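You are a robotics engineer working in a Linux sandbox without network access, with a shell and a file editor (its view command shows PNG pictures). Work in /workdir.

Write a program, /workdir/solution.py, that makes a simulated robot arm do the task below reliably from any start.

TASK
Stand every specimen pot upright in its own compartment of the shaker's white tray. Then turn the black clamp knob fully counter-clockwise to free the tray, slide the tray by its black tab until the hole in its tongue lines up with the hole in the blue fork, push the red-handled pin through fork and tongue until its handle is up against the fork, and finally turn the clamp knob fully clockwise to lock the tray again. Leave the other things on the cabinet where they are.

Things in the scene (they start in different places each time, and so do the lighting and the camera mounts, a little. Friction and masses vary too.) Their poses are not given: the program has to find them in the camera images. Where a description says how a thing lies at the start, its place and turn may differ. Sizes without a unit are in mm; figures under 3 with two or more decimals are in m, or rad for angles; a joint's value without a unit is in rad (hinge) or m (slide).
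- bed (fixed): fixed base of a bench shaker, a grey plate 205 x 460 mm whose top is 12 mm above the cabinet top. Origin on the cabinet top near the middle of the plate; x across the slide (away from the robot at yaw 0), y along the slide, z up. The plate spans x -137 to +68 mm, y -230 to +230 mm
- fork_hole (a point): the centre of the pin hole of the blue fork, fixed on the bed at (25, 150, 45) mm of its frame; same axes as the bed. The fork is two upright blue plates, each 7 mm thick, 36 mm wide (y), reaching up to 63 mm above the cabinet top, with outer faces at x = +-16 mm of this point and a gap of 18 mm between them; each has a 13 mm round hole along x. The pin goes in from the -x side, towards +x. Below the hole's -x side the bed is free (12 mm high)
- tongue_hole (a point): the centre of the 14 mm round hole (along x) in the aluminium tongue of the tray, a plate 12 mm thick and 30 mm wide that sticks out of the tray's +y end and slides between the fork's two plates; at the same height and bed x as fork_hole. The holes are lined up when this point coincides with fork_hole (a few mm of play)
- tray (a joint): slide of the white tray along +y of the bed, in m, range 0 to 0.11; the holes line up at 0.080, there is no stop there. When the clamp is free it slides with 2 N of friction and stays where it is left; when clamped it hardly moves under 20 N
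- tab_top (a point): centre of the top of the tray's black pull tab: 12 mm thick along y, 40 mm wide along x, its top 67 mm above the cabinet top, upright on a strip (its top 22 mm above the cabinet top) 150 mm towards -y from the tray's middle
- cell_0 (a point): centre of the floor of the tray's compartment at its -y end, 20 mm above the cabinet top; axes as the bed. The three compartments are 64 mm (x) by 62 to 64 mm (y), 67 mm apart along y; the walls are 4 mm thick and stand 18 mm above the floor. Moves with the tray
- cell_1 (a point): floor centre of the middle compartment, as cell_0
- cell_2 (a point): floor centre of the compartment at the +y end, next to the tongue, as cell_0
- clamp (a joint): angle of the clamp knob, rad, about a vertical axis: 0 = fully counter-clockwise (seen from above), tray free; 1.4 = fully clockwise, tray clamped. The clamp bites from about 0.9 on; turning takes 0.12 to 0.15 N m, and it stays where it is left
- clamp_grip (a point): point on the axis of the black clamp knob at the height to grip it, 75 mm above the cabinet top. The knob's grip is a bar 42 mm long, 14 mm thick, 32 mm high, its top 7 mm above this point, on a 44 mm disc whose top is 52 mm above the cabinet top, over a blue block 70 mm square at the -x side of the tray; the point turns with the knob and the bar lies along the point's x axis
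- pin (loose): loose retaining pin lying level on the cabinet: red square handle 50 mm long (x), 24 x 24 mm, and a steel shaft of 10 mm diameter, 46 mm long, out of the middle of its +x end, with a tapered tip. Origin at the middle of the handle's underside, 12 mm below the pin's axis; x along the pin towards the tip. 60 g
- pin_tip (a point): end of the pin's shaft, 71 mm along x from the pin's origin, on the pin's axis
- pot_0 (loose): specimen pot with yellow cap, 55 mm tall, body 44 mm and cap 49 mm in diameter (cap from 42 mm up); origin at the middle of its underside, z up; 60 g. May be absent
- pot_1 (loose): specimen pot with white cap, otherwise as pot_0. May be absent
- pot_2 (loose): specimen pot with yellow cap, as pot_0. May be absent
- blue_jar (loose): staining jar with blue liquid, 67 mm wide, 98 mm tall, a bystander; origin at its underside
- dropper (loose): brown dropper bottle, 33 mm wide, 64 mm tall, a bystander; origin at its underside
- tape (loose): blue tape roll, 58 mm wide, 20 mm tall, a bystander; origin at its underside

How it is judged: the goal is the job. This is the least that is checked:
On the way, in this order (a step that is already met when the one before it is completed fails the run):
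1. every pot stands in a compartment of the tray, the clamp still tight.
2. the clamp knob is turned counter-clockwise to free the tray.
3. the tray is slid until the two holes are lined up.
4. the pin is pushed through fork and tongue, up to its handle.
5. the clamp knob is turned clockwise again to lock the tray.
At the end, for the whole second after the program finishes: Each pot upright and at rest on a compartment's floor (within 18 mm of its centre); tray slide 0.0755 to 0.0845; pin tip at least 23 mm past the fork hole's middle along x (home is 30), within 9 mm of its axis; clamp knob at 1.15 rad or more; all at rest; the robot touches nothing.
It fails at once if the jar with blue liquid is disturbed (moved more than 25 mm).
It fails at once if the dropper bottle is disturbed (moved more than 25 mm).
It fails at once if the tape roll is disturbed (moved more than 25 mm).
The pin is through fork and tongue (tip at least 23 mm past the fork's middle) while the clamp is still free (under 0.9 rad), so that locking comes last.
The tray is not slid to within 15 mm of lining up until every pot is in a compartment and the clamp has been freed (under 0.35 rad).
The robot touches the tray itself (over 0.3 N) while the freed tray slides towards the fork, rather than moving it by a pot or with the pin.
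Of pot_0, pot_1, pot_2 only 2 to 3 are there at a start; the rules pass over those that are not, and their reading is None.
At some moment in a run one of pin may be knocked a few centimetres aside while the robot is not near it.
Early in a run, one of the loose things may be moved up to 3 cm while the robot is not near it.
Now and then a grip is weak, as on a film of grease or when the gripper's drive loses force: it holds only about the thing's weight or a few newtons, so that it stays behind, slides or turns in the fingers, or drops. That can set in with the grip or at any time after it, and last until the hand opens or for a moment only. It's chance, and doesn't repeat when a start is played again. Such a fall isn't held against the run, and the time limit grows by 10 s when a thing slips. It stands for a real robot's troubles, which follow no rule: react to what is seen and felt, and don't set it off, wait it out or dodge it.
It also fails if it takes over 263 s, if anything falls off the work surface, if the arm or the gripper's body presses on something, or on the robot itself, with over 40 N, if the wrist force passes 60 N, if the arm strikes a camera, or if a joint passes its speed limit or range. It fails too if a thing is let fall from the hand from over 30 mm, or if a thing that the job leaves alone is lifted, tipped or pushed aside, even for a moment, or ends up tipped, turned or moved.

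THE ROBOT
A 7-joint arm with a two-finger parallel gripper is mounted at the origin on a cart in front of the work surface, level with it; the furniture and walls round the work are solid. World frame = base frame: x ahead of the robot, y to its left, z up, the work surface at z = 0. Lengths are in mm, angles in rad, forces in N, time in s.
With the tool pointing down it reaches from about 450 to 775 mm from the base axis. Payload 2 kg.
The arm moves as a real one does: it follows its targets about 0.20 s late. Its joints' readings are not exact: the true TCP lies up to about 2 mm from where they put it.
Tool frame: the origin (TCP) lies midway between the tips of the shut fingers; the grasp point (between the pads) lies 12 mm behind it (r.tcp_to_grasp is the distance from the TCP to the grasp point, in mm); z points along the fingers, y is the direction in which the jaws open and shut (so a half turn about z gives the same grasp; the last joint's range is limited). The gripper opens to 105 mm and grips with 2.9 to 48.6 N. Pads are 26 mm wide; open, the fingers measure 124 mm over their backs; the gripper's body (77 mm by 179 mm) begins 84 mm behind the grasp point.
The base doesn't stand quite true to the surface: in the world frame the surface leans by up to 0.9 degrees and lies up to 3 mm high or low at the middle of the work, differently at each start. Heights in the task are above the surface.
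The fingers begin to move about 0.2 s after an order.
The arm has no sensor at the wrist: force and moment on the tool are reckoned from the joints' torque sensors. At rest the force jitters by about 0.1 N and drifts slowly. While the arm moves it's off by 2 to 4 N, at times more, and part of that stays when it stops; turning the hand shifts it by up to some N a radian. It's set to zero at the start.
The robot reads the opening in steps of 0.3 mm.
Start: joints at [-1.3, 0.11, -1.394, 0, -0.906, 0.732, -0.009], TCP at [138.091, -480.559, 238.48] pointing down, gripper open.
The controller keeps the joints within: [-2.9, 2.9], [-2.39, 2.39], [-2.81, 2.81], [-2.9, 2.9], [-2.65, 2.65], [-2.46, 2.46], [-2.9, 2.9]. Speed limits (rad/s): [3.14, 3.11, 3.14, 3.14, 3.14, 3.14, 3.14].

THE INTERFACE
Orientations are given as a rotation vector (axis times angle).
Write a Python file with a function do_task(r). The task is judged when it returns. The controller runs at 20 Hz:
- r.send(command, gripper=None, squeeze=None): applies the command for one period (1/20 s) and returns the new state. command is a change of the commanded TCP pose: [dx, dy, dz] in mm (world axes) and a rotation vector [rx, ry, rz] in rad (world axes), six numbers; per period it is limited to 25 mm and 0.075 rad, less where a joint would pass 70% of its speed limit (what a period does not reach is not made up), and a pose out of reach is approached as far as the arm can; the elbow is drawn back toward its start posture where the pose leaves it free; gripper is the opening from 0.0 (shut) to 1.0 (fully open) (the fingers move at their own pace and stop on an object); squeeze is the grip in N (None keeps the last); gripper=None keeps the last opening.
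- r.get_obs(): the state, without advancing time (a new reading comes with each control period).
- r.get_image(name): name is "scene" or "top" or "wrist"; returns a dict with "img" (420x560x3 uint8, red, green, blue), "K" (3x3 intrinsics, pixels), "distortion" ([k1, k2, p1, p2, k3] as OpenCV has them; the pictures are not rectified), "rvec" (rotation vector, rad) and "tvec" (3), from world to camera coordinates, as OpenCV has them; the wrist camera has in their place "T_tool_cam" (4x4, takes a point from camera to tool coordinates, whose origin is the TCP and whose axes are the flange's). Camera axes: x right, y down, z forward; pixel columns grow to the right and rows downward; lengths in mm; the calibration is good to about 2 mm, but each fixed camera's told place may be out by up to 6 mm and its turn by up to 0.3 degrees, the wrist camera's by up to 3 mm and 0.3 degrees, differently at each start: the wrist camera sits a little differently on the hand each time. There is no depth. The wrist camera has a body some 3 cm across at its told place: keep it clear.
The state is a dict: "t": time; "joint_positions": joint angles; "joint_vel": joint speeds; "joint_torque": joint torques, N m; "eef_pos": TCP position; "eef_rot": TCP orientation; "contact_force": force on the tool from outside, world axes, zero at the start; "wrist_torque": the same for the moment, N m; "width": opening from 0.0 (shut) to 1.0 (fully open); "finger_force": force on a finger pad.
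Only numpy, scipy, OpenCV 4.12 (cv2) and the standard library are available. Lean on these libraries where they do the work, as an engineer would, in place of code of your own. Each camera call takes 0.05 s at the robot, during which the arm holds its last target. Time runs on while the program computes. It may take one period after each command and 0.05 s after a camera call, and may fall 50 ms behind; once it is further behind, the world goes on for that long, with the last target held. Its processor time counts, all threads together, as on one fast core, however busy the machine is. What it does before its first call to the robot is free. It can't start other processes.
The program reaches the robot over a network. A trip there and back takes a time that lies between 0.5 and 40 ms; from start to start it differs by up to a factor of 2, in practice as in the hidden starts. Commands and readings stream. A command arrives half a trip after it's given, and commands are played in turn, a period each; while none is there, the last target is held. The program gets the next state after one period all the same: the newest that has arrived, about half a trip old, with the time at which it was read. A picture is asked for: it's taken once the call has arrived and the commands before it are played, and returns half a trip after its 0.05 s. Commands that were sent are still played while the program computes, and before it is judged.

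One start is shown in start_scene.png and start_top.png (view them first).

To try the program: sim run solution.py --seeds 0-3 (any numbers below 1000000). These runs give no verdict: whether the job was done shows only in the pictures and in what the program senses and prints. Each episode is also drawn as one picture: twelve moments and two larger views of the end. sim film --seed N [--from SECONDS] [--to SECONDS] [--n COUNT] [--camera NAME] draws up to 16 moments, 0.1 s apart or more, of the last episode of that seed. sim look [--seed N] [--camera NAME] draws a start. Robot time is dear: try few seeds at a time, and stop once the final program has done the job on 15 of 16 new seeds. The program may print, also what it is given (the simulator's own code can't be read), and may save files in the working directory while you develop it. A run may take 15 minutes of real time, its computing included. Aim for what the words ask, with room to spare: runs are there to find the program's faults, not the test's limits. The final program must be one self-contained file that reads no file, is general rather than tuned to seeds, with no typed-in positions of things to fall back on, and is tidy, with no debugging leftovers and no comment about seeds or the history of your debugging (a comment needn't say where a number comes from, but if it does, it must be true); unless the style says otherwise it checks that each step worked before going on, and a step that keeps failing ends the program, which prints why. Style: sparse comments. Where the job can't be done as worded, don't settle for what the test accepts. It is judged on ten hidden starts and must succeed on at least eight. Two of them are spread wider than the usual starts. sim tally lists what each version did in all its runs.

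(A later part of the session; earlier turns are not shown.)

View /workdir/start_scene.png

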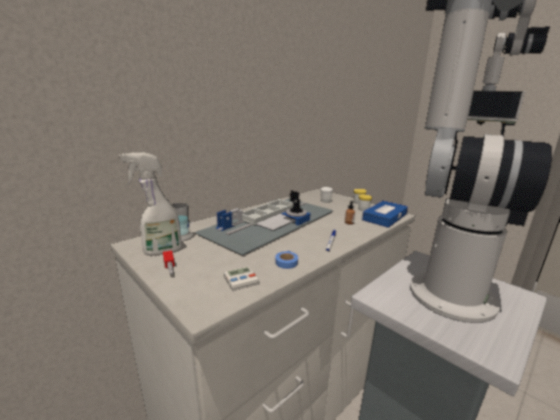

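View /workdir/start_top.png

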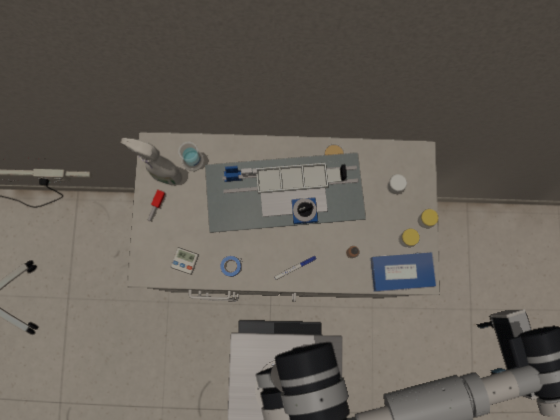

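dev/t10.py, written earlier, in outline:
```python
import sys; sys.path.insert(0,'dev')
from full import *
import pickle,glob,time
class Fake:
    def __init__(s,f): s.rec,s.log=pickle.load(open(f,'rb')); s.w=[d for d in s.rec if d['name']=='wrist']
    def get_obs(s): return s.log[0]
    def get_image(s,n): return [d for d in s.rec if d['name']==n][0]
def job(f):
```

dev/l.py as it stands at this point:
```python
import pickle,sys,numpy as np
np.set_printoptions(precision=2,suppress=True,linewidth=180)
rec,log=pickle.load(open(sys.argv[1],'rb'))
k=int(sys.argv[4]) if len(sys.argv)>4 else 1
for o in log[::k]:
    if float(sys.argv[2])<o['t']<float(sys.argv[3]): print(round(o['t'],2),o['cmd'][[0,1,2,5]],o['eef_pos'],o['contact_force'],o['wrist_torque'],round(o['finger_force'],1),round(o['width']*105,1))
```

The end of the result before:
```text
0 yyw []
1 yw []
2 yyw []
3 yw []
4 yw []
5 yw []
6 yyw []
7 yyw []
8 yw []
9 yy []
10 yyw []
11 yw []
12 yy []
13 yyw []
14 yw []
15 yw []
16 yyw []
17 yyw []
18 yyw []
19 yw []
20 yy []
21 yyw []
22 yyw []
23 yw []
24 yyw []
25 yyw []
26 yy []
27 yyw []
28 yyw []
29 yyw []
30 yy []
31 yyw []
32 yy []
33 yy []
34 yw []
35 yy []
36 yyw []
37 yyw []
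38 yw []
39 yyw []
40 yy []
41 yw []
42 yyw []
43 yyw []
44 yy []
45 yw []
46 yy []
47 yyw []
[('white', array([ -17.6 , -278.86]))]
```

```bash
cd /workdir && sim run dev/run.py --seeds 42 2>&1 | cut -c1-160 | tail -14; md5sum solution.py; sim run solution.py --seeds 100-103
```

```text
      pin grasp (3, 0, 0, 0, 0) 20.0
      grip 23.8 45.0
      lower [ 0.11 -0.48  0.82] 23.8 45.0
      aim [ 0.08 -0.  ] [ 0.24 -0.2 ] 1.0 [-14.03 149.86  46.32]
      push 0.08 23.8 45.0
    pin [-16. 150.] [-17.59 150.41  -3.13  23.88] 33.0 124.1
    clamp 0.016 126.2
      grip 13.9 20.0
      stop [-99.95 -49.92  62.64  -1.41  -0.     0.  ] 13.9
    clamp 1.403 136.9
    Done: pots loaded, tray pinned and clamp locked.
    dev/logs/34559.pk
seed 42 drawn, picture: /workdir/pics/film_79_42.png
1 run
c7296446c611d5f6321c349bf01572e4  solution.py
seed 100: ran (135.53 s, 2.7 s of it while the program computed)
  peaks (forces smoothed over 0.04 s; joint_speed as a share of its limit): {'wrist_N': 16.64, 'joint_speed': 0.64}
  printed:
    Done: pots loaded, tray pinned and clamp locked.
seed 101: ran (124.65 s, 2.32 s of it while the program computed)
  peaks (forces smoothed over 0.04 s; joint_speed as a share of its limit): {'wrist_N': 16.6, 'joint_speed': 0.47}
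  printed:
    Done: pots loaded, tray pinned and clamp locked.
seed 102: ran (125.49 s, 2.62 s of it while the program computed)
  peaks (forces smoothed over 0.04 s; joint_speed as a share of its limit): {'wrist_N': 15.63, 'joint_speed': 0.47}
  printed:
    Done: pots loaded, tray pinned and clamp locked.
seed 103: ran (78.93 s, 2.75 s of it while the program computed)
  peaks (forces smoothed over 0.04 s; joint_speed as a share of its limit): {'wrist_N': 15.15, 'joint_speed': 0.47}
  printed:
    Stopped: the pin cannot be found.
seed 100 drawn, picture: /workdir/pics/film_83_100.png
seed 101 drawn, picture: /workdir/pics/film_83_101.png
seed 102 drawn, picture: /workdir/pics/film_83_102.png
seed 103 drawn, picture: /workdir/pics/film_83_103.png
4 run
```

View /workdir/pics/film_83_103.png

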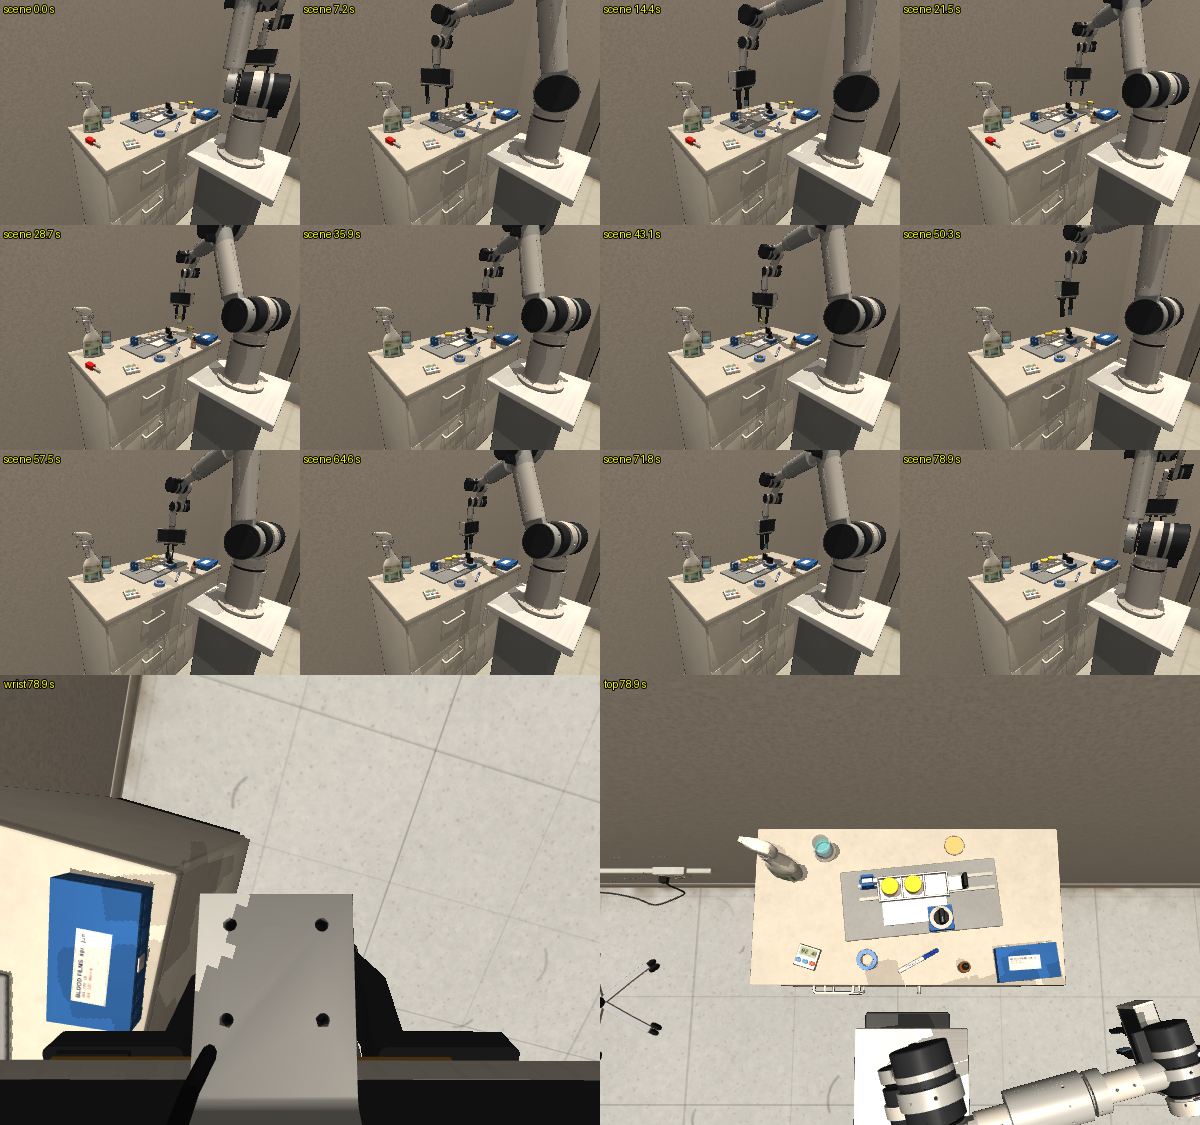

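```bash
cd /workdir && sim film --seed 103 --from 28.5 --to 36 --n 16 --camera top
```

```text
picture: /workdir/pics/part_1_103.png
```

View /workdir/pics/part_1_103.png

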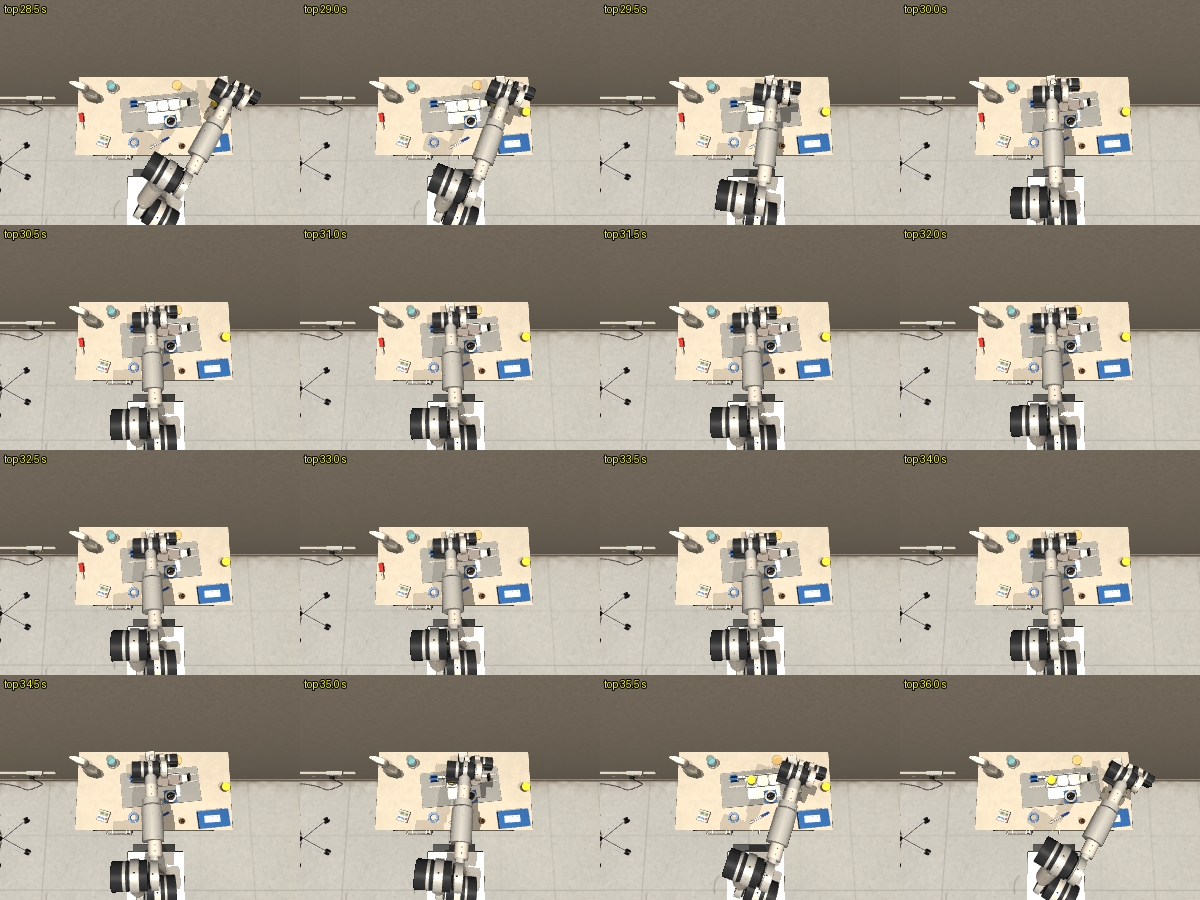

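```bash
cd /workdir && cat > dev/t21.py <<'E'
from t10 import *
ims=[]
for s in range(48):
    d=pickle.load(open(f'dev/st/{s}.pk','rb')); top=View(d['top']); bed,_=find_shaker(top)
    h=find_handle(top,bed,*WORK_AREA); w=apply(bed,(*h[:2],0))
    plan=Plan(top,np.eye(4),0,(w[0],480),(60,90),2)
    st=np.median(np.linalg.norm(plan.log[:,2:]-plan.log[:,:-2],axis=2),axis=0)
    y=plan.xy((0,st.argmax()+1))[1]
    print(s,w[:2].round(),bed[:2,3].round(),y,round(st.max(),2),'margin',round(y-w[1]), '<<<' if y-w[1]<75 else '')
E
python3 dev/t21.py
```

```text
0 [430. 397.] [573.  -3.] 464.0 0.06 margin 67 <<<
1 [439. 402.] [541. -10.] 470.0 0.03 margin 68 <<<
2 [342. 391.] [570.  10.] 392.0 0.17 margin 1 <<<
3 [448. 325.] [559. -32.] 456.0 0.11 margin 131 
4 [499. 344.] [559.  -7.] 464.0 0.19 margin 120 
5 [433. 382.] [590.  51.] 462.0 0.24 margin 80 
6 [488. 372.] [574.  40.] 462.0 0.2 margin 90 
7 [507. 391.] [559.  -2.] 466.0 0.17 margin 75 <<<
8 [467. 343.] [559.  -8.] 462.0 0.17 margin 119 
9 [539. 371.] [601. -20.] 462.0 0.32 margin 91 
10 [462. 315.] [598. -27.] 464.0 0.02 margin 149 
11 [394. 200.] [563.   8.] 460.0 0.04 margin 260 
12 [481. 362.] [559.  16.] 466.0 0.12 margin 104 
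13 [484. 430.] [603.  17.] 466.0 0.05 margin 36 <<<
14 [439. 403.] [558.  43.] 428.0 0.07 margin 25 <<<
15 [496. 294.] [569.   0.] 468.0 0.17 margin 174 
16 [491. 411.] [556.  -7.] 402.0 0.24 margin -9 <<<
17 [448. 317.] [587. -32.] 468.0 0.08 margin 151 
18 [450. 410.] [574.  28.] 402.0 0.17 margin -8 <<<
19 [439. 288.] [577. -25.] 470.0 0.07 margin 182 
20 [355. 379.] [542.  -5.] 458.0 0.26 margin 79 
21 [383. 216.] [593.  29.] 470.0 0.08 margin 254 
22 [454. 341.] [561.  21.] 460.0 0.19 margin 119 
23 [432. 416.] [585.  50.] 460.0 0.11 margin 44 <<<
24 [537. 285.] [540. -58.] 472.0 0.37 margin 187 
25 [552. 287.] [558. -51.] 460.0 0.55 margin 173 
26 [411. 378.] [569.  19.] 466.0 0.07 margin 88 
27 [508. 310.] [590. -21.] 460.0 0.13 margin 150 
28 [461. 409.] [586. -29.] 426.0 0.17 margin 17 <<<
29 [494. 311.] [549.  19.] 464.0 0.13 margin 153 
30 [461. 338.] [540.  26.] 454.0 0.13 margin 116 
31 [456. 351.] [604. -42.] 468.0 0.08 margin 117 
32 [381. 421.] [563.  18.] 476.0 0.2 margin 55 <<<
33 [436. 416.] [575.   6.] 464.0 0.13 margin 48 <<<
34 [462. 397.] [545.  -9.] 456.0 0.11 margin 59 <<<
35 [494. 433.] [570.  -4.] 430.0 0.39 margin -3 <<<
36 [389. 407.] [541.   4.] 460.0 0.13 margin 53 <<<
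37 [490. 411.] [561.  38.] 464.0 0.16 margin 53 <<<
38 [512. 409.] [560. -10.] 404.0 0.4 margin -5 <<<
39 [467. 370.] [562. -35.] 462.0 0.14 margin 92 
40 [461. 294.] [551.  -8.] 452.0 0.09 margin 158 
41 [461. 364.] [594.  29.] 462.0 0.07 margin 98 
42 [506. 317.] [593. -11.] 460.0 0.19 margin 143 
43 [564. 270.] [585. -42.] 468.0 0.7 margin 198 
44 [519. 387.] [554. -86.] 464.0 0.22 margin 77 
45 [475. 307.] [588.  -2.] 458.0 0.06 margin 151 
46 [469. 396.] [598. -46.] 456.0 0.15 margin 60 <<<
47 [453. 393.] [593.  31.] 466.0 0.17 margin 73 <<<
```

```bash
cd /workdir && sim run solution.py --seeds 104-109
```

```text
seed 104: ran (109.92 s, 2.29 s of it while the program computed)
  peaks (forces smoothed over 0.04 s; joint_speed as a share of its limit): {'wrist_N': 16.18, 'joint_speed': 0.47}
  printed:
    Done: pots loaded, tray pinned and clamp locked.
seed 105: ran (95.3 s, 2.12 s of it while the program computed)
  peaks (forces smoothed over 0.04 s; joint_speed as a share of its limit): {'wrist_N': 34.03, 'joint_speed': 0.47}
  printed:
    Stopped: the hand ran into something.
seed 106: ran (110.0 s, 2.71 s of it while the program computed)
  peaks (forces smoothed over 0.04 s; joint_speed as a share of its limit): {'wrist_N': 17.17, 'joint_speed': 0.49}
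  printed:
    Done: pots loaded, tray pinned and clamp locked.
seed 107: ran (138.39 s, 2.49 s of it while the program computed)
  peaks (forces smoothed over 0.04 s; joint_speed as a share of its limit): {'wrist_N': 15.66, 'joint_speed': 0.54}
  printed:
    Done: pots loaded, tray pinned and clamp locked.
seed 108: ran (122.27 s, 2.45 s of it while the program computed)
  peaks (forces smoothed over 0.04 s; joint_speed as a share of its limit): {'wrist_N': 15.18, 'joint_speed': 0.53}
  printed:
    Done: pots loaded, tray pinned and clamp locked.
seed 109: ran (129.49 s, 2.48 s of it while the program computed)
  peaks (forces smoothed over 0.04 s; joint_speed as a share of its limit): {'wrist_N': 15.51, 'joint_speed': 0.47}
  printed:
    Done: pots loaded, tray pinned and clamp locked.
seed 104 drawn, picture: /workdir/pics/film_89_104.png
seed 105 drawn, picture: /workdir/pics/film_89_105.png
seed 106 drawn, picture: /workdir/pics/film_89_106.png
seed 107 drawn, picture: /workdir/pics/film_89_107.png
seed 108 drawn, picture: /workdir/pics/film_89_108.png
seed 109 drawn, picture: /workdir/pics/film_89_109.png
6 run
```

```bash
cd /workdir && sim film --seed 105 --from 75 --to 95.3 --n 16 --camera scene; sim run dev/run.py --seeds 105 | cut -c1-170
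```

View /workdir/pics/film_89_105.png

```text
picture: /workdir/pics/part_2_105.png
seed 105: ran (105.1 s, 2.21 s of it while the program computed)
  peaks (forces smoothed over 0.04 s; joint_speed as a share of its limit): {'wrist_N': 39.94, 'joint_speed': 0.47}
  printed:
    label 228.0 3.0 shifts [0.  0.  0.  0.  4.5 1.5 6.  4.5 4.5 3. ] [ 0.21  0.2   0.22  0.19  4.43 -0.    4.92  4.17  4.91  4.17]
    survey [2.38 2.52 2.48] [-0.    0.89  0.39] 42.61472716908935 [-2.68  1.09  1.3 ] [-0.06 -0.03  0.04 -0.05 -0.05] [0.86 0.95 0.9  0.98 0.92]
    pot yellow [-190.97 -157.07] [array([-1.09,  1.55])] 22.9
      pot grasp [-1.8  0. ] 14.7
      grip 47.3 20.0
      place [ 0.03 -0.31  2.05] 47.3 20.0
    pot white [ -14.92 -332.91] [array([-0.87,  0.36])] 35.8
      pot grasp [-1.6  0. ] 15.0
      grip 48.2 20.0
      place [ 0.06 -0.18  0.39] 48.2 20.0
    pot yellow [-121.14 -359.27] [array([-1.88,  0.48])] 48.9
      pot grasp [-1.6  0. ] 15.0
      grip 48.2 20.0
      place [ 0.08 -0.17  1.3 ] 48.2 20.0
    cell 0 [-0.3   0.98] 24.7 0.94
    cell 1 [ 0.18 -0.37] 24.3 0.98
    cell 2 [-0.51  0.41] 24.5 0.94
    clamp 1.29 64.6
      grip 13.9 20.0
      stop [-99.77 -50.22  62.62   0.03  -0.    -0.  ] 14.2
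    clamp 0.021 74.3
      grip 11.9 8.0
    slide [-0.1  -0.08 80.27] 84.8
    pin [-139.88  370.97] [-136.59  371.58    1.63   -5.02] 0.0 87.9
      pin grasp (3, 0, 0, 0, 0) 20.0
    pin [-136.59  371.58] [-137.06  371.45    1.64   -2.94] 0.0 97.3
      pin grasp (-19, 0, 0, 0, 0) 20.0
    Stopped: the hand ran into something.
    dev/logs/98367.pk
seed 105 drawn, picture: /workdir/pics/film_90_105.png
1 run
```

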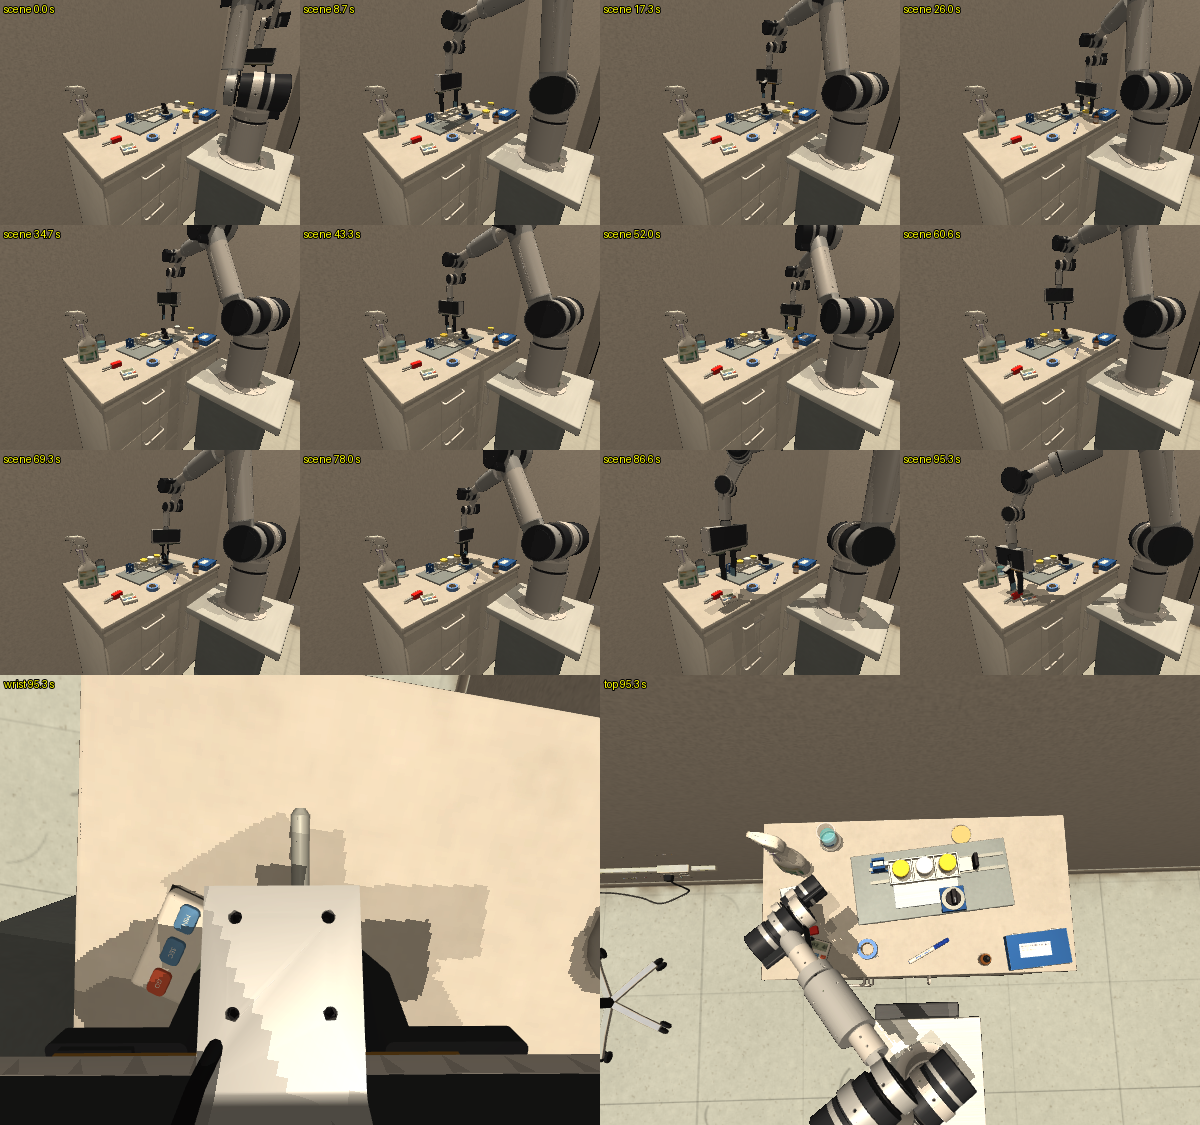

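```bash
cd /workdir && python3 dev/l.py dev/logs/98367.pk 90 106 3 | cut -c1-150; cat > dev/t22.py <<'E'
from t10 import *
r,j,V=job('dev/logs/98367.pk')
ims=[cv2.resize(v.img[:210,:,::-1].astype(np.uint8),None,fx=2,fy=2,interpolation=cv2.INTER_CUBIC) for v in V[-2:]]
t=[d for d in r.rec if d['name']=='top']
ims.append(np.hstack([cv2.resize(d['img'][160:300,130:270,::-1],None,fx=4,fy=4,interpolation=cv2.INTER_CUBIC) for d in (t[0],t[-1])]))
cv2.imwrite('dev/m.png',np.vstack(ims))
E
python3 dev/t22.py
```

View /workdir/dev/m.png

```text
90.12 [-0.1  -0.01 -6.53 -0.  ] [404.76 328.69 113.81] [-2.08 -5.52 -0.18] [ 0.65 -0.21 -0.  ] 0.0 38.0
90.28 [-0.11 -0.01 -7.45  0.  ] [407.92 329.07 101.87] [-0.74 -5.47  1.02] [ 0.5  -0.09  0.2 ] 0.0 38.0
90.42 [-0.09 -0.01 -5.61 -0.  ] [406.29 326.9   79.66] [-0.75 -5.43 -0.23] [ 0.62 -0.1   0.2 ] 0.0 38.0
90.58 [-0.02 -0.   -1.02  0.  ] [405.41 325.99  59.66] [-1.47 -5.81 -0.82] [ 0.76 -0.21  0.09] 0.0 38.0
90.72 [0. 0. 0. 0.] [405.01 325.63  48.61] [-0.58 -5.57 -0.18] [ 0.58 -0.07  0.24] 0.0 38.0
90.88 [0. 0. 0. 0.] [405.26 326.43  46.27] [-1.46 -5.57 -0.33] [ 0.69 -0.2   0.06] 0.0 38.0
91.03 [0. 0. 0. 0.] [405.42 326.56  45.81] [-1.6  -5.56 -0.16] [ 0.67 -0.21  0.02] 0.0 38.0
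91.17 [-0.02 -0.   -1.5   0.  ] [405.31 326.47  45.47] [-1.45 -5.58  0.14] [ 0.59 -0.17  0.07] 0.0 38.0
91.33 [-0.02 -0.   -1.5  -0.  ] [405.44 326.55  44.18] [-0.69 -5.65 -0.05] [ 0.67 -0.11  0.21] 0.0 38.0
91.47 [-0.02 -0.   -1.5  -0.  ] [405.21 326.36  40.32] [-0.56 -4.63  0.54] [ 0.41 -0.05  0.2 ] 0.0 38.0
91.62 [-0.02 -0.   -1.5  -0.  ] [405.08 326.25  35.89] [-0.43 -4.93  1.31] [0.3  0.03 0.25] 0.0 38.0
91.78 [-0.02 -0.   -1.5  -0.  ] [405.06 326.19  31.46] [-0.41 -5.37  0.39] [ 0.52 -0.03  0.28] 0.0 38.0
91.92 [-0.02 -0.   -1.5  -0.  ] [405.02 326.15  26.99] [-1.08 -4.77 -0.2 ] [ 0.57 -0.15  0.11] 0.0 38.0
92.08 [-0.02 -0.   -1.5  -0.  ] [405.01 326.12  22.53] [-1.43 -5.88  0.11] [ 0.63 -0.17  0.1 ] 0.0 38.0
92.22 [ 0.1   0.01  6.45 -0.  ] [404.99 326.09  19.44] [-3.07 -7.73 32.4 ] [-0.21  1.26  0.23] 15.6 38.0
92.38 [0.01 0.   0.39 0.  ] [405.01 326.11  19.45] [-3.7  -8.17 34.38] [-0.38  1.42  0.23] 16.9 38.0
92.53 [0. 0. 0. 0.] [405.   326.09  19.43] [-3.75 -8.24 34.41] [-0.38  1.42  0.22] 16.9 38.0
92.67 [0. 0. 0. 0.] [405.   326.07  19.46] [-3.09 -7.5  28.2 ] [-0.15  1.08  0.18] 13.8 38.0
92.83 [0. 0. 0. 0.] [404.99 326.1   19.48] [-3.07 -7.5  28.12] [-0.15  1.08  0.19] 13.8 38.0
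92.97 [0. 0. 0. 0.] [404.99 326.1   19.48] [-3.15 -7.48 28.05] [-0.16  1.07  0.19] 13.8 38.0
93.12 [0. 0. 0. 0.] [405.01 326.09  19.48] [-3.18 -7.51 28.13] [-0.17  1.06  0.18] 13.8 38.0
93.28 [0. 0. 0. 0.] [404.98 326.09  19.45] [-3.12 -7.45 28.11] [-0.16  1.06  0.17] 13.8 38.0
93.42 [0. 0. 0. 0.] [404.99 326.09  19.47] [-3.13 -7.55 28.07] [-0.15  1.07  0.17] 13.8 38.0
93.58 [0. 0. 0. 0.] [404.99 326.08  19.48] [-3.13 -7.54 28.1 ] [-0.13  1.07  0.17] 13.8 38.0
93.72 [0. 0. 0. 0.] [404.98 326.1   19.47] [-3.14 -7.5  28.  ] [-0.15  1.05  0.18] 13.8 38.0
93.88 [0. 0. 0. 0.] [405.   326.1   19.47] [-3.12 -7.58 28.  ] [-0.14  1.06  0.18] 13.8 38.0
94.03 [0.05 0.   2.97 0.  ] [404.99 326.09  19.47] [-3.15 -7.55 27.99] [-0.13  1.05  0.18] 13.8 38.0
94.17 [0.11 0.01 7.08 0.  ] [404.81 325.94  20.13] [-0.11 -5.18  0.76] [ 0.49 -0.09  0.24] 0.0 38.0
94.33 [0.13 0.01 8.72 0.  ] [402.5  324.23  33.34] [-1.64 -5.35 -0.76] [ 0.63 -0.2   0.03] 0.0 38.0
94.47 [0.12 0.01 7.9  0.  ] [405.33 326.52  59.92] [-0.9  -4.23 -1.02] [ 0.72 -0.21  0.08] 0.0 38.0
94.62 [0.07 0.01 4.61 0.  ] [406.21 327.31  85.68] [-1.76 -5.77 -1.04] [ 0.93 -0.3   0.02] 0.0 38.0
94.78 [-0.17 -0.02  0.02 -0.  ] [406.54 327.61 104.92] [-1.29 -5.08 -0.09] [ 0.69 -0.2   0.07] 0.0 38.0
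94.92 [-1.11 -0.15  0.15 -0.02] [406.09 327.29 112.8 ] [-1.27 -6.08 -1.18] [ 1.01 -0.27  0.15] 0.0 38.0
95.08 [-1.88 -0.26  0.25 -0.04] [405.26 326.65 115.6 ] [-0.67 -5.36 -0.68] [ 0.72 -0.13  0.27] 0.0 38.0
95.22 [-2.48 -0.35  0.33 -0.05] [403.8  325.53 119.03] [-0.94 -4.89 -0.01] [ 0.6  -0.17  0.25] 0.0 38.0
95.38 [-2.92 -0.41  0.39 -0.06] [397.59 323.05 119.85] [-1.06 -5.65  0.44] [ 0.55 -0.1   0.43] 0.0 38.0
95.53 [-3.2  -0.45  0.43 -0.06] [389.7 322.2 121. ] [-1.65 -3.93 -0.63] [ 0.54 -0.3   0.29] 0.0 38.0
95.67 [-3.31 -0.46  0.45 -0.06] [380.45 321.33 122.26] [-1.91 -4.27  0.03] [ 0.5  -0.24  0.47] 0.0 38.0
95.83 [-3.25 -0.45  0.44 -0.06] [370.6  320.35 123.61] [-0.57 -3.27 -0.83] [ 0.44 -0.21  0.58] 0.0 38.0
95.97 [-3.03 -0.42  0.41 -0.06] [360.62 319.27 124.97] [-2.92 -4.37 -0.47] [ 0.53 -0.45  0.74] 0.0 38.0
96.12 [-2.65 -0.37  0.36 -0.05] [351.12 318.07 126.27] [-3.32 -2.49  0.45] [ 0.27 -0.31  0.46] 0.0 38.0
96.28 [-2.1  -0.29  0.28 -0.04] [342.54 316.84 127.45] [-1.42 -2.59  0.67] [ 0.29 -0.02  0.58] 0.0 38.0
96.42 [-1.38 -0.19  0.19 -0.03] [335.41 315.67 128.44] [-1.56 -2.63 -0.3 ] [ 0.29 -0.25  0.62] 0.0 38.0
96.58 [-0.5  -0.07  0.07 -0.01] [330.14 314.7  129.21] [-2.54 -1.84 -0.97] [ 0.13 -0.49  0.54] 0.0 38.0
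96.72 [0. 0. 0. 0.] [327.09 314.15 129.63] [-3.11 -2.18  0.08] [ 0.2  -0.38  0.65] 0.0 38.0
96.88 [0. 0. 0. 0.] [324.91 314.41 128.44] [-2.23 -1.85 -0.02] [ 0.21 -0.25  0.56] 0.0 38.0
97.03 [0. 0. 0. 0.] [322.99 314.76 127.18] [-2.89 -1.39  0.72] [ 0.21 -0.18  0.51] 0.0 38.0
97.17 [0. 0. 0. 0.] [322.19 315.02 126.76] [-2.82 -1.36  0.64] [ 0.2  -0.21  0.51] 0.0 38.0
97.39 [0. 0. 0. 0.] [321.8  315.08 126.54] [-2.69 -1.67  0.68] [ 0.24 -0.18  0.56] 0.0 38.0
97.54 [ 0.8  -0.09 -0.1   0.02] [321.77 315.06 126.51] [-2.68 -1.75  0.63] [ 0.25 -0.19  0.55] 0.0 38.0
97.69 [ 1.62 -0.19 -0.21  0.03] [322.01 314.8  126.51] [-3.19 -1.74  0.78] [ 0.24 -0.22  0.6 ] 0.0 38.0
97.84 [ 2.28 -0.27 -0.3   0.04] [322.32 314.25 126.01] [-3.32 -1.82 -0.08] [ 0.24 -0.42  0.62] 0.0 38.0
97.99 [ 2.79 -0.32 -0.36  0.05] [326.56 313.35 124.57] [-3.9  -2.17 -0.81] [ 0.22 -0.62  0.63] 0.0 38.0
98.14 [ 3.13 -0.37 -0.41  0.06] [334.36 313.13 123.7 ] [-3.4  -1.87  0.09] [ 0.22 -0.37  0.45] 0.0 38.0
98.29 [ 3.31 -0.39 -0.43  0.06] [343.22 312.49 122.62] [-4.44 -2.07 -1.37] [ 0.26 -0.81  0.34] 0.0 38.0
98.44 [ 3.34 -0.39 -0.43  0.06] [352.7  311.43 121.41] [-3.21 -3.74 -0.88] [ 0.47 -0.57  0.56] 0.0 38.0
98.59 [ 3.21 -0.37 -0.42  0.06] [362.68 310.24 120.14] [-3.18 -3.84 -0.12] [ 0.45 -0.4   0.43] 0.0 38.0
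98.74 [ 2.92 -0.34 -0.38  0.05] [372.64 308.94 118.89] [-3.33 -4.23 -0.57] [ 0.55 -0.5   0.25] 0.0 38.0
98.89 [ 2.47 -0.29 -0.32  0.05] [382.09 307.69 117.72] [-2.39 -4.69 -0.6 ] [ 0.62 -0.39  0.28] 0.0 38.0
99.04 [ 1.86 -0.22 -0.24  0.03] [390.42 306.61 116.65] [-2.26 -5.13 -0.39] [ 0.64 -0.31  0.19] 0.0 38.0
99.19 [ 1.09 -0.13 -0.14  0.02] [397.23 305.78 115.78] [-1.84 -5.19 -0.63] [ 0.7  -0.29  0.11] 0.0 38.0
99.34 [ 0.17 -0.02 -0.02  0.  ] [401.99 305.21 115.16] [-2.21 -5.42 -0.3 ] [ 0.69 -0.32 -0.05] 0.0 38.0
99.49 [-0.07 -0.01 -4.39  0.  ] [404.72 304.96 114.61] [-2.   -5.32  0.3 ] [ 0.57 -0.2  -0.02] 0.0 38.0
99.64 [-0.11 -0.01 -7.14  0.  ] [408.12 304.96 110.27] [-1.12 -5.23  1.12] [ 0.41 -0.05  0.14] 0.0 38.0
99.79 [-0.11 -0.01 -7.14 -0.  ] [411.12 305.54  94.94] [-0.92 -5.07  0.15] [ 0.61 -0.14  0.12] 0.0 38.0
99.94 [-0.07 -0.01 -4.39 -0.  ] [409.55 303.86  72.4 ] [-1.07 -5.04  0.49] [ 0.42 -0.08  0.12] 0.0 38.0
100.09 [0. 0. 0. 0.] [408.34 303.86  54.68] [-2.01 -5.46 -0.72] [ 0.68 -0.27 -0.05] 0.0 38.0
100.24 [0. 0. 0. 0.] [408.17 304.    47.24] [-0.79 -5.79  0.6 ] [ 0.49 -0.05  0.2 ] 0.0 38.0
100.39 [0. 0. 0. 0.] [408.7  304.5   46.08] [-1.08 -4.72  0.64] [ 0.39 -0.1   0.07] 0.0 38.0
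100.54 [0. 0. 0. 0.] [408.67 304.55  45.67] [-1.27 -4.51  1.05] [ 0.29 -0.1   0.03] 0.0 38.0
100.69 [-0.02 -0.   -1.5   0.  ] [408.59 304.52  45.32] [-1.26 -4.15  0.92] [ 0.29 -0.1   0.02] 0.0 38.0
100.84 [-0.02 -0.   -1.5   0.  ] [408.63 304.57  43.07] [-1.55 -4.58  1.08] [ 0.32 -0.13 -0.02] 0.0 38.0
100.99 [-0.02 -0.   -1.5   0.  ] [408.34 304.37  38.81] [-0.01 -4.43 -0.46] [ 0.6  -0.05  0.29] 0.0 38.0
101.14 [-0.02 -0.   -1.5   0.  ] [408.26 304.31  34.39] [-1.74 -4.78 -0.56] [ 0.66 -0.26 -0.05] 0.0 38.0
101.29 [-0.02 -0.   -1.5   0.  ] [408.24 304.31  29.96] [-1.42 -5.24  1.62] [ 0.25 -0.07  0.05] 0.0 38.0
101.44 [-0.02 -0.   -1.5   0.  ] [408.21 304.29  25.5 ] [-1.45 -4.49  0.22] [ 0.44 -0.16 -0.01] 0.0 38.0
101.59 [-0.02 -0.   -1.5   0.  ] [408.18 304.25  21.01] [-2.05 -5.12  0.43] [ 0.48 -0.23 -0.09] 0.0 38.0
101.74 [0.12 0.01 7.72 0.  ] [408.2  304.3   19.24] [-4.05 -9.06 37.45] [-0.29  1.75  0.32] 18.3 38.0
101.89 [ 0.01  0.    0.39 -0.  ] [408.2  304.29  19.21] [-4.22 -9.19 40.38] [-0.33  1.89  0.33] 19.8 38.0
102.04 [0. 0. 0. 0.] [408.19 304.3   19.31] [-3.59 -8.83 31.83] [-0.23  1.53  0.34] 15.4 38.0
102.19 [0. 0. 0. 0.] [408.21 304.29  19.32] [-3.4  -8.74 29.9 ] [-0.19  1.47  0.35] 14.6 38.0
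102.34 [0. 0. 0. 0.] [408.19 304.28  19.33] [-2.72 -8.13 28.95] [-0.07  1.28  0.33] 14.1 38.0
102.49 [0. 0. 0. 0.] [408.19 304.27  19.33] [-2.77 -8.08 28.83] [-0.08  1.28  0.31] 14.0 38.0
102.64 [0. 0. 0. 0.] [408.18 304.27  19.32] [-2.91 -8.1  28.79] [-0.07  1.28  0.32] 14.0 38.0
102.79 [0. 0. 0. 0.] [408.19 304.26  19.34] [-2.87 -8.2  28.87] [-0.06  1.27  0.31] 14.0 38.0
102.94 [0. 0. 0. 0.] [408.17 304.28  19.33] [-2.91 -8.21 28.84] [-0.06  1.26  0.31] 14.0 38.0
103.09 [0. 0. 0. 0.] [408.18 304.27  19.33] [-2.89 -8.31 28.76] [-0.04  1.27  0.32] 14.0 38.0
103.24 [0. 0. 0. 0.] [408.19 304.29  19.32] [-2.9  -8.27 28.81] [-0.06  1.27  0.31] 14.0 38.0
103.39 [0. 0. 0. 0.] [408.19 304.27  19.33] [-2.95 -8.3  28.82] [-0.05  1.27  0.32] 14.0 38.0
103.54 [0.05 0.   2.98 0.  ] [408.17 304.27  19.33] [-2.94 -8.31 28.86] [-0.04  1.27  0.31] 14.0 38.0
103.69 [0.11 0.01 7.1  0.  ] [407.98 304.15  20.09] [-0.44 -4.51  0.18] [ 0.53 -0.18  0.11] 0.0 38.0
label 228.0 3.0 shifts [0.  0.  0.  0.  4.5 1.5 6.  4.5 4.5 3. ] [ 0.21  0.2   0.22  0.19  4.43 -0.    4.92  4.17  4.91  4.17]
survey [2.38 2.52 2.48] [-0.    0.89  0.39] 42.614723170639834 [-2.68  1.09  1.3 ] [-0.06 -0.03  0.04 -0.05 -0.05] [0.86 0.95 0.9  0.98 0.92]
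   t 2.37
```

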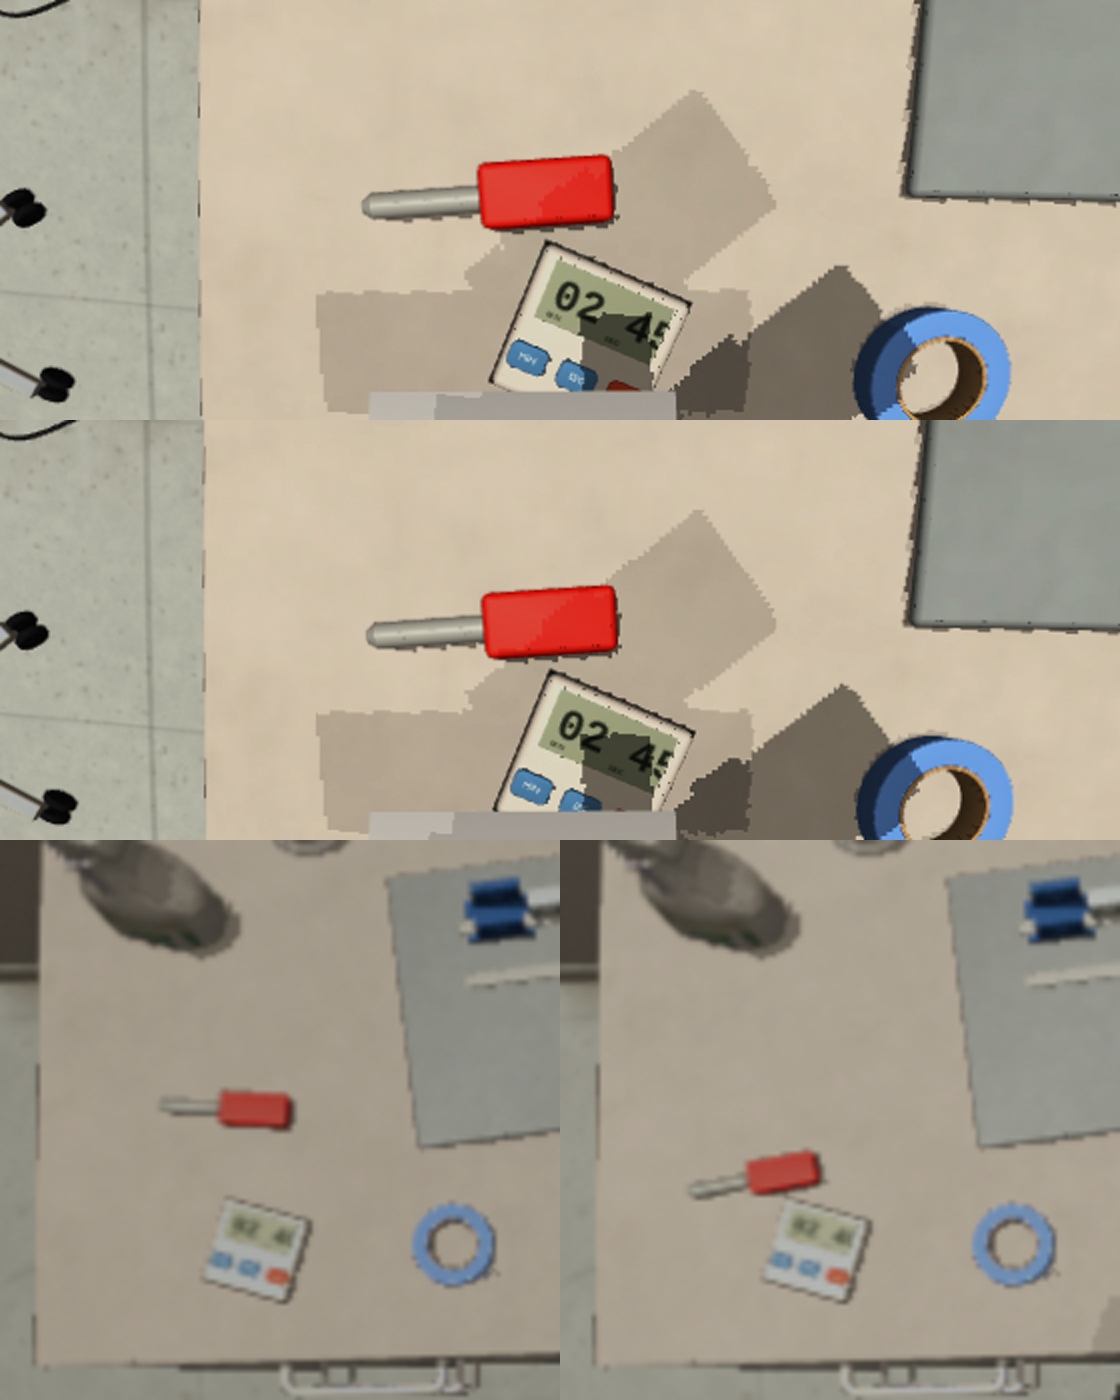

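```bash
cd /workdir && cat > dev/t23.py <<'E'
from t10 import *
def find_timer(top, frame):
    plan = Plan(top, frame, 20, *WORK_AREA, 2)
    red, green, blue = plan.tint()
    def disc(r): return cv2.getStructuringElement(cv2.MORPH_ELLIPSE,(2*r+1,2*r+1))
    edges = (np.linalg.norm(np.gradient(plan.log, axis=(0, 1)), axis=(0, 3)) > 0.07).astype(np.uint8)
    busy = cv2.morphologyEx(cv2.morphologyEx(edges, cv2.MORPH_CLOSE, disc(3)), cv2.MORPH_OPEN, disc(10))
    return plan,edges,busy
ims=[]
for s in range(0,48,2):
    d=pickle.load(open(f'dev/st/{s}.pk','rb')); top=View(d['top']); bed,_=find_shaker(top)
    plan,e,b=find_timer(top,bed)
    im=(np.exp(plan.log)-8).clip(0,255).astype(np.uint8)[:,:,::-1].copy()
    for c in cv2.findContours(b,cv2.RETR_EXTERNAL,cv2.CHAIN_APPROX_NONE)[0]:
        R=cv2.minAreaRect(c); cv2.polylines(im,[cv2.boxPoints(R).round().astype(int)],True,(0,0,255))
    ims.append(np.hstack([im[20:300,360:],np.dstack([e[20:300,360:]*120+b[20:300,360:]*120]*3)])[::-1,::-1])
cv2.imwrite('dev/m.png',np.vstack([np.hstack(ims[i:i+6]) for i in range(0,24,6)]))
E
python3 dev/t23.py
```

View /workdir/dev/m.png

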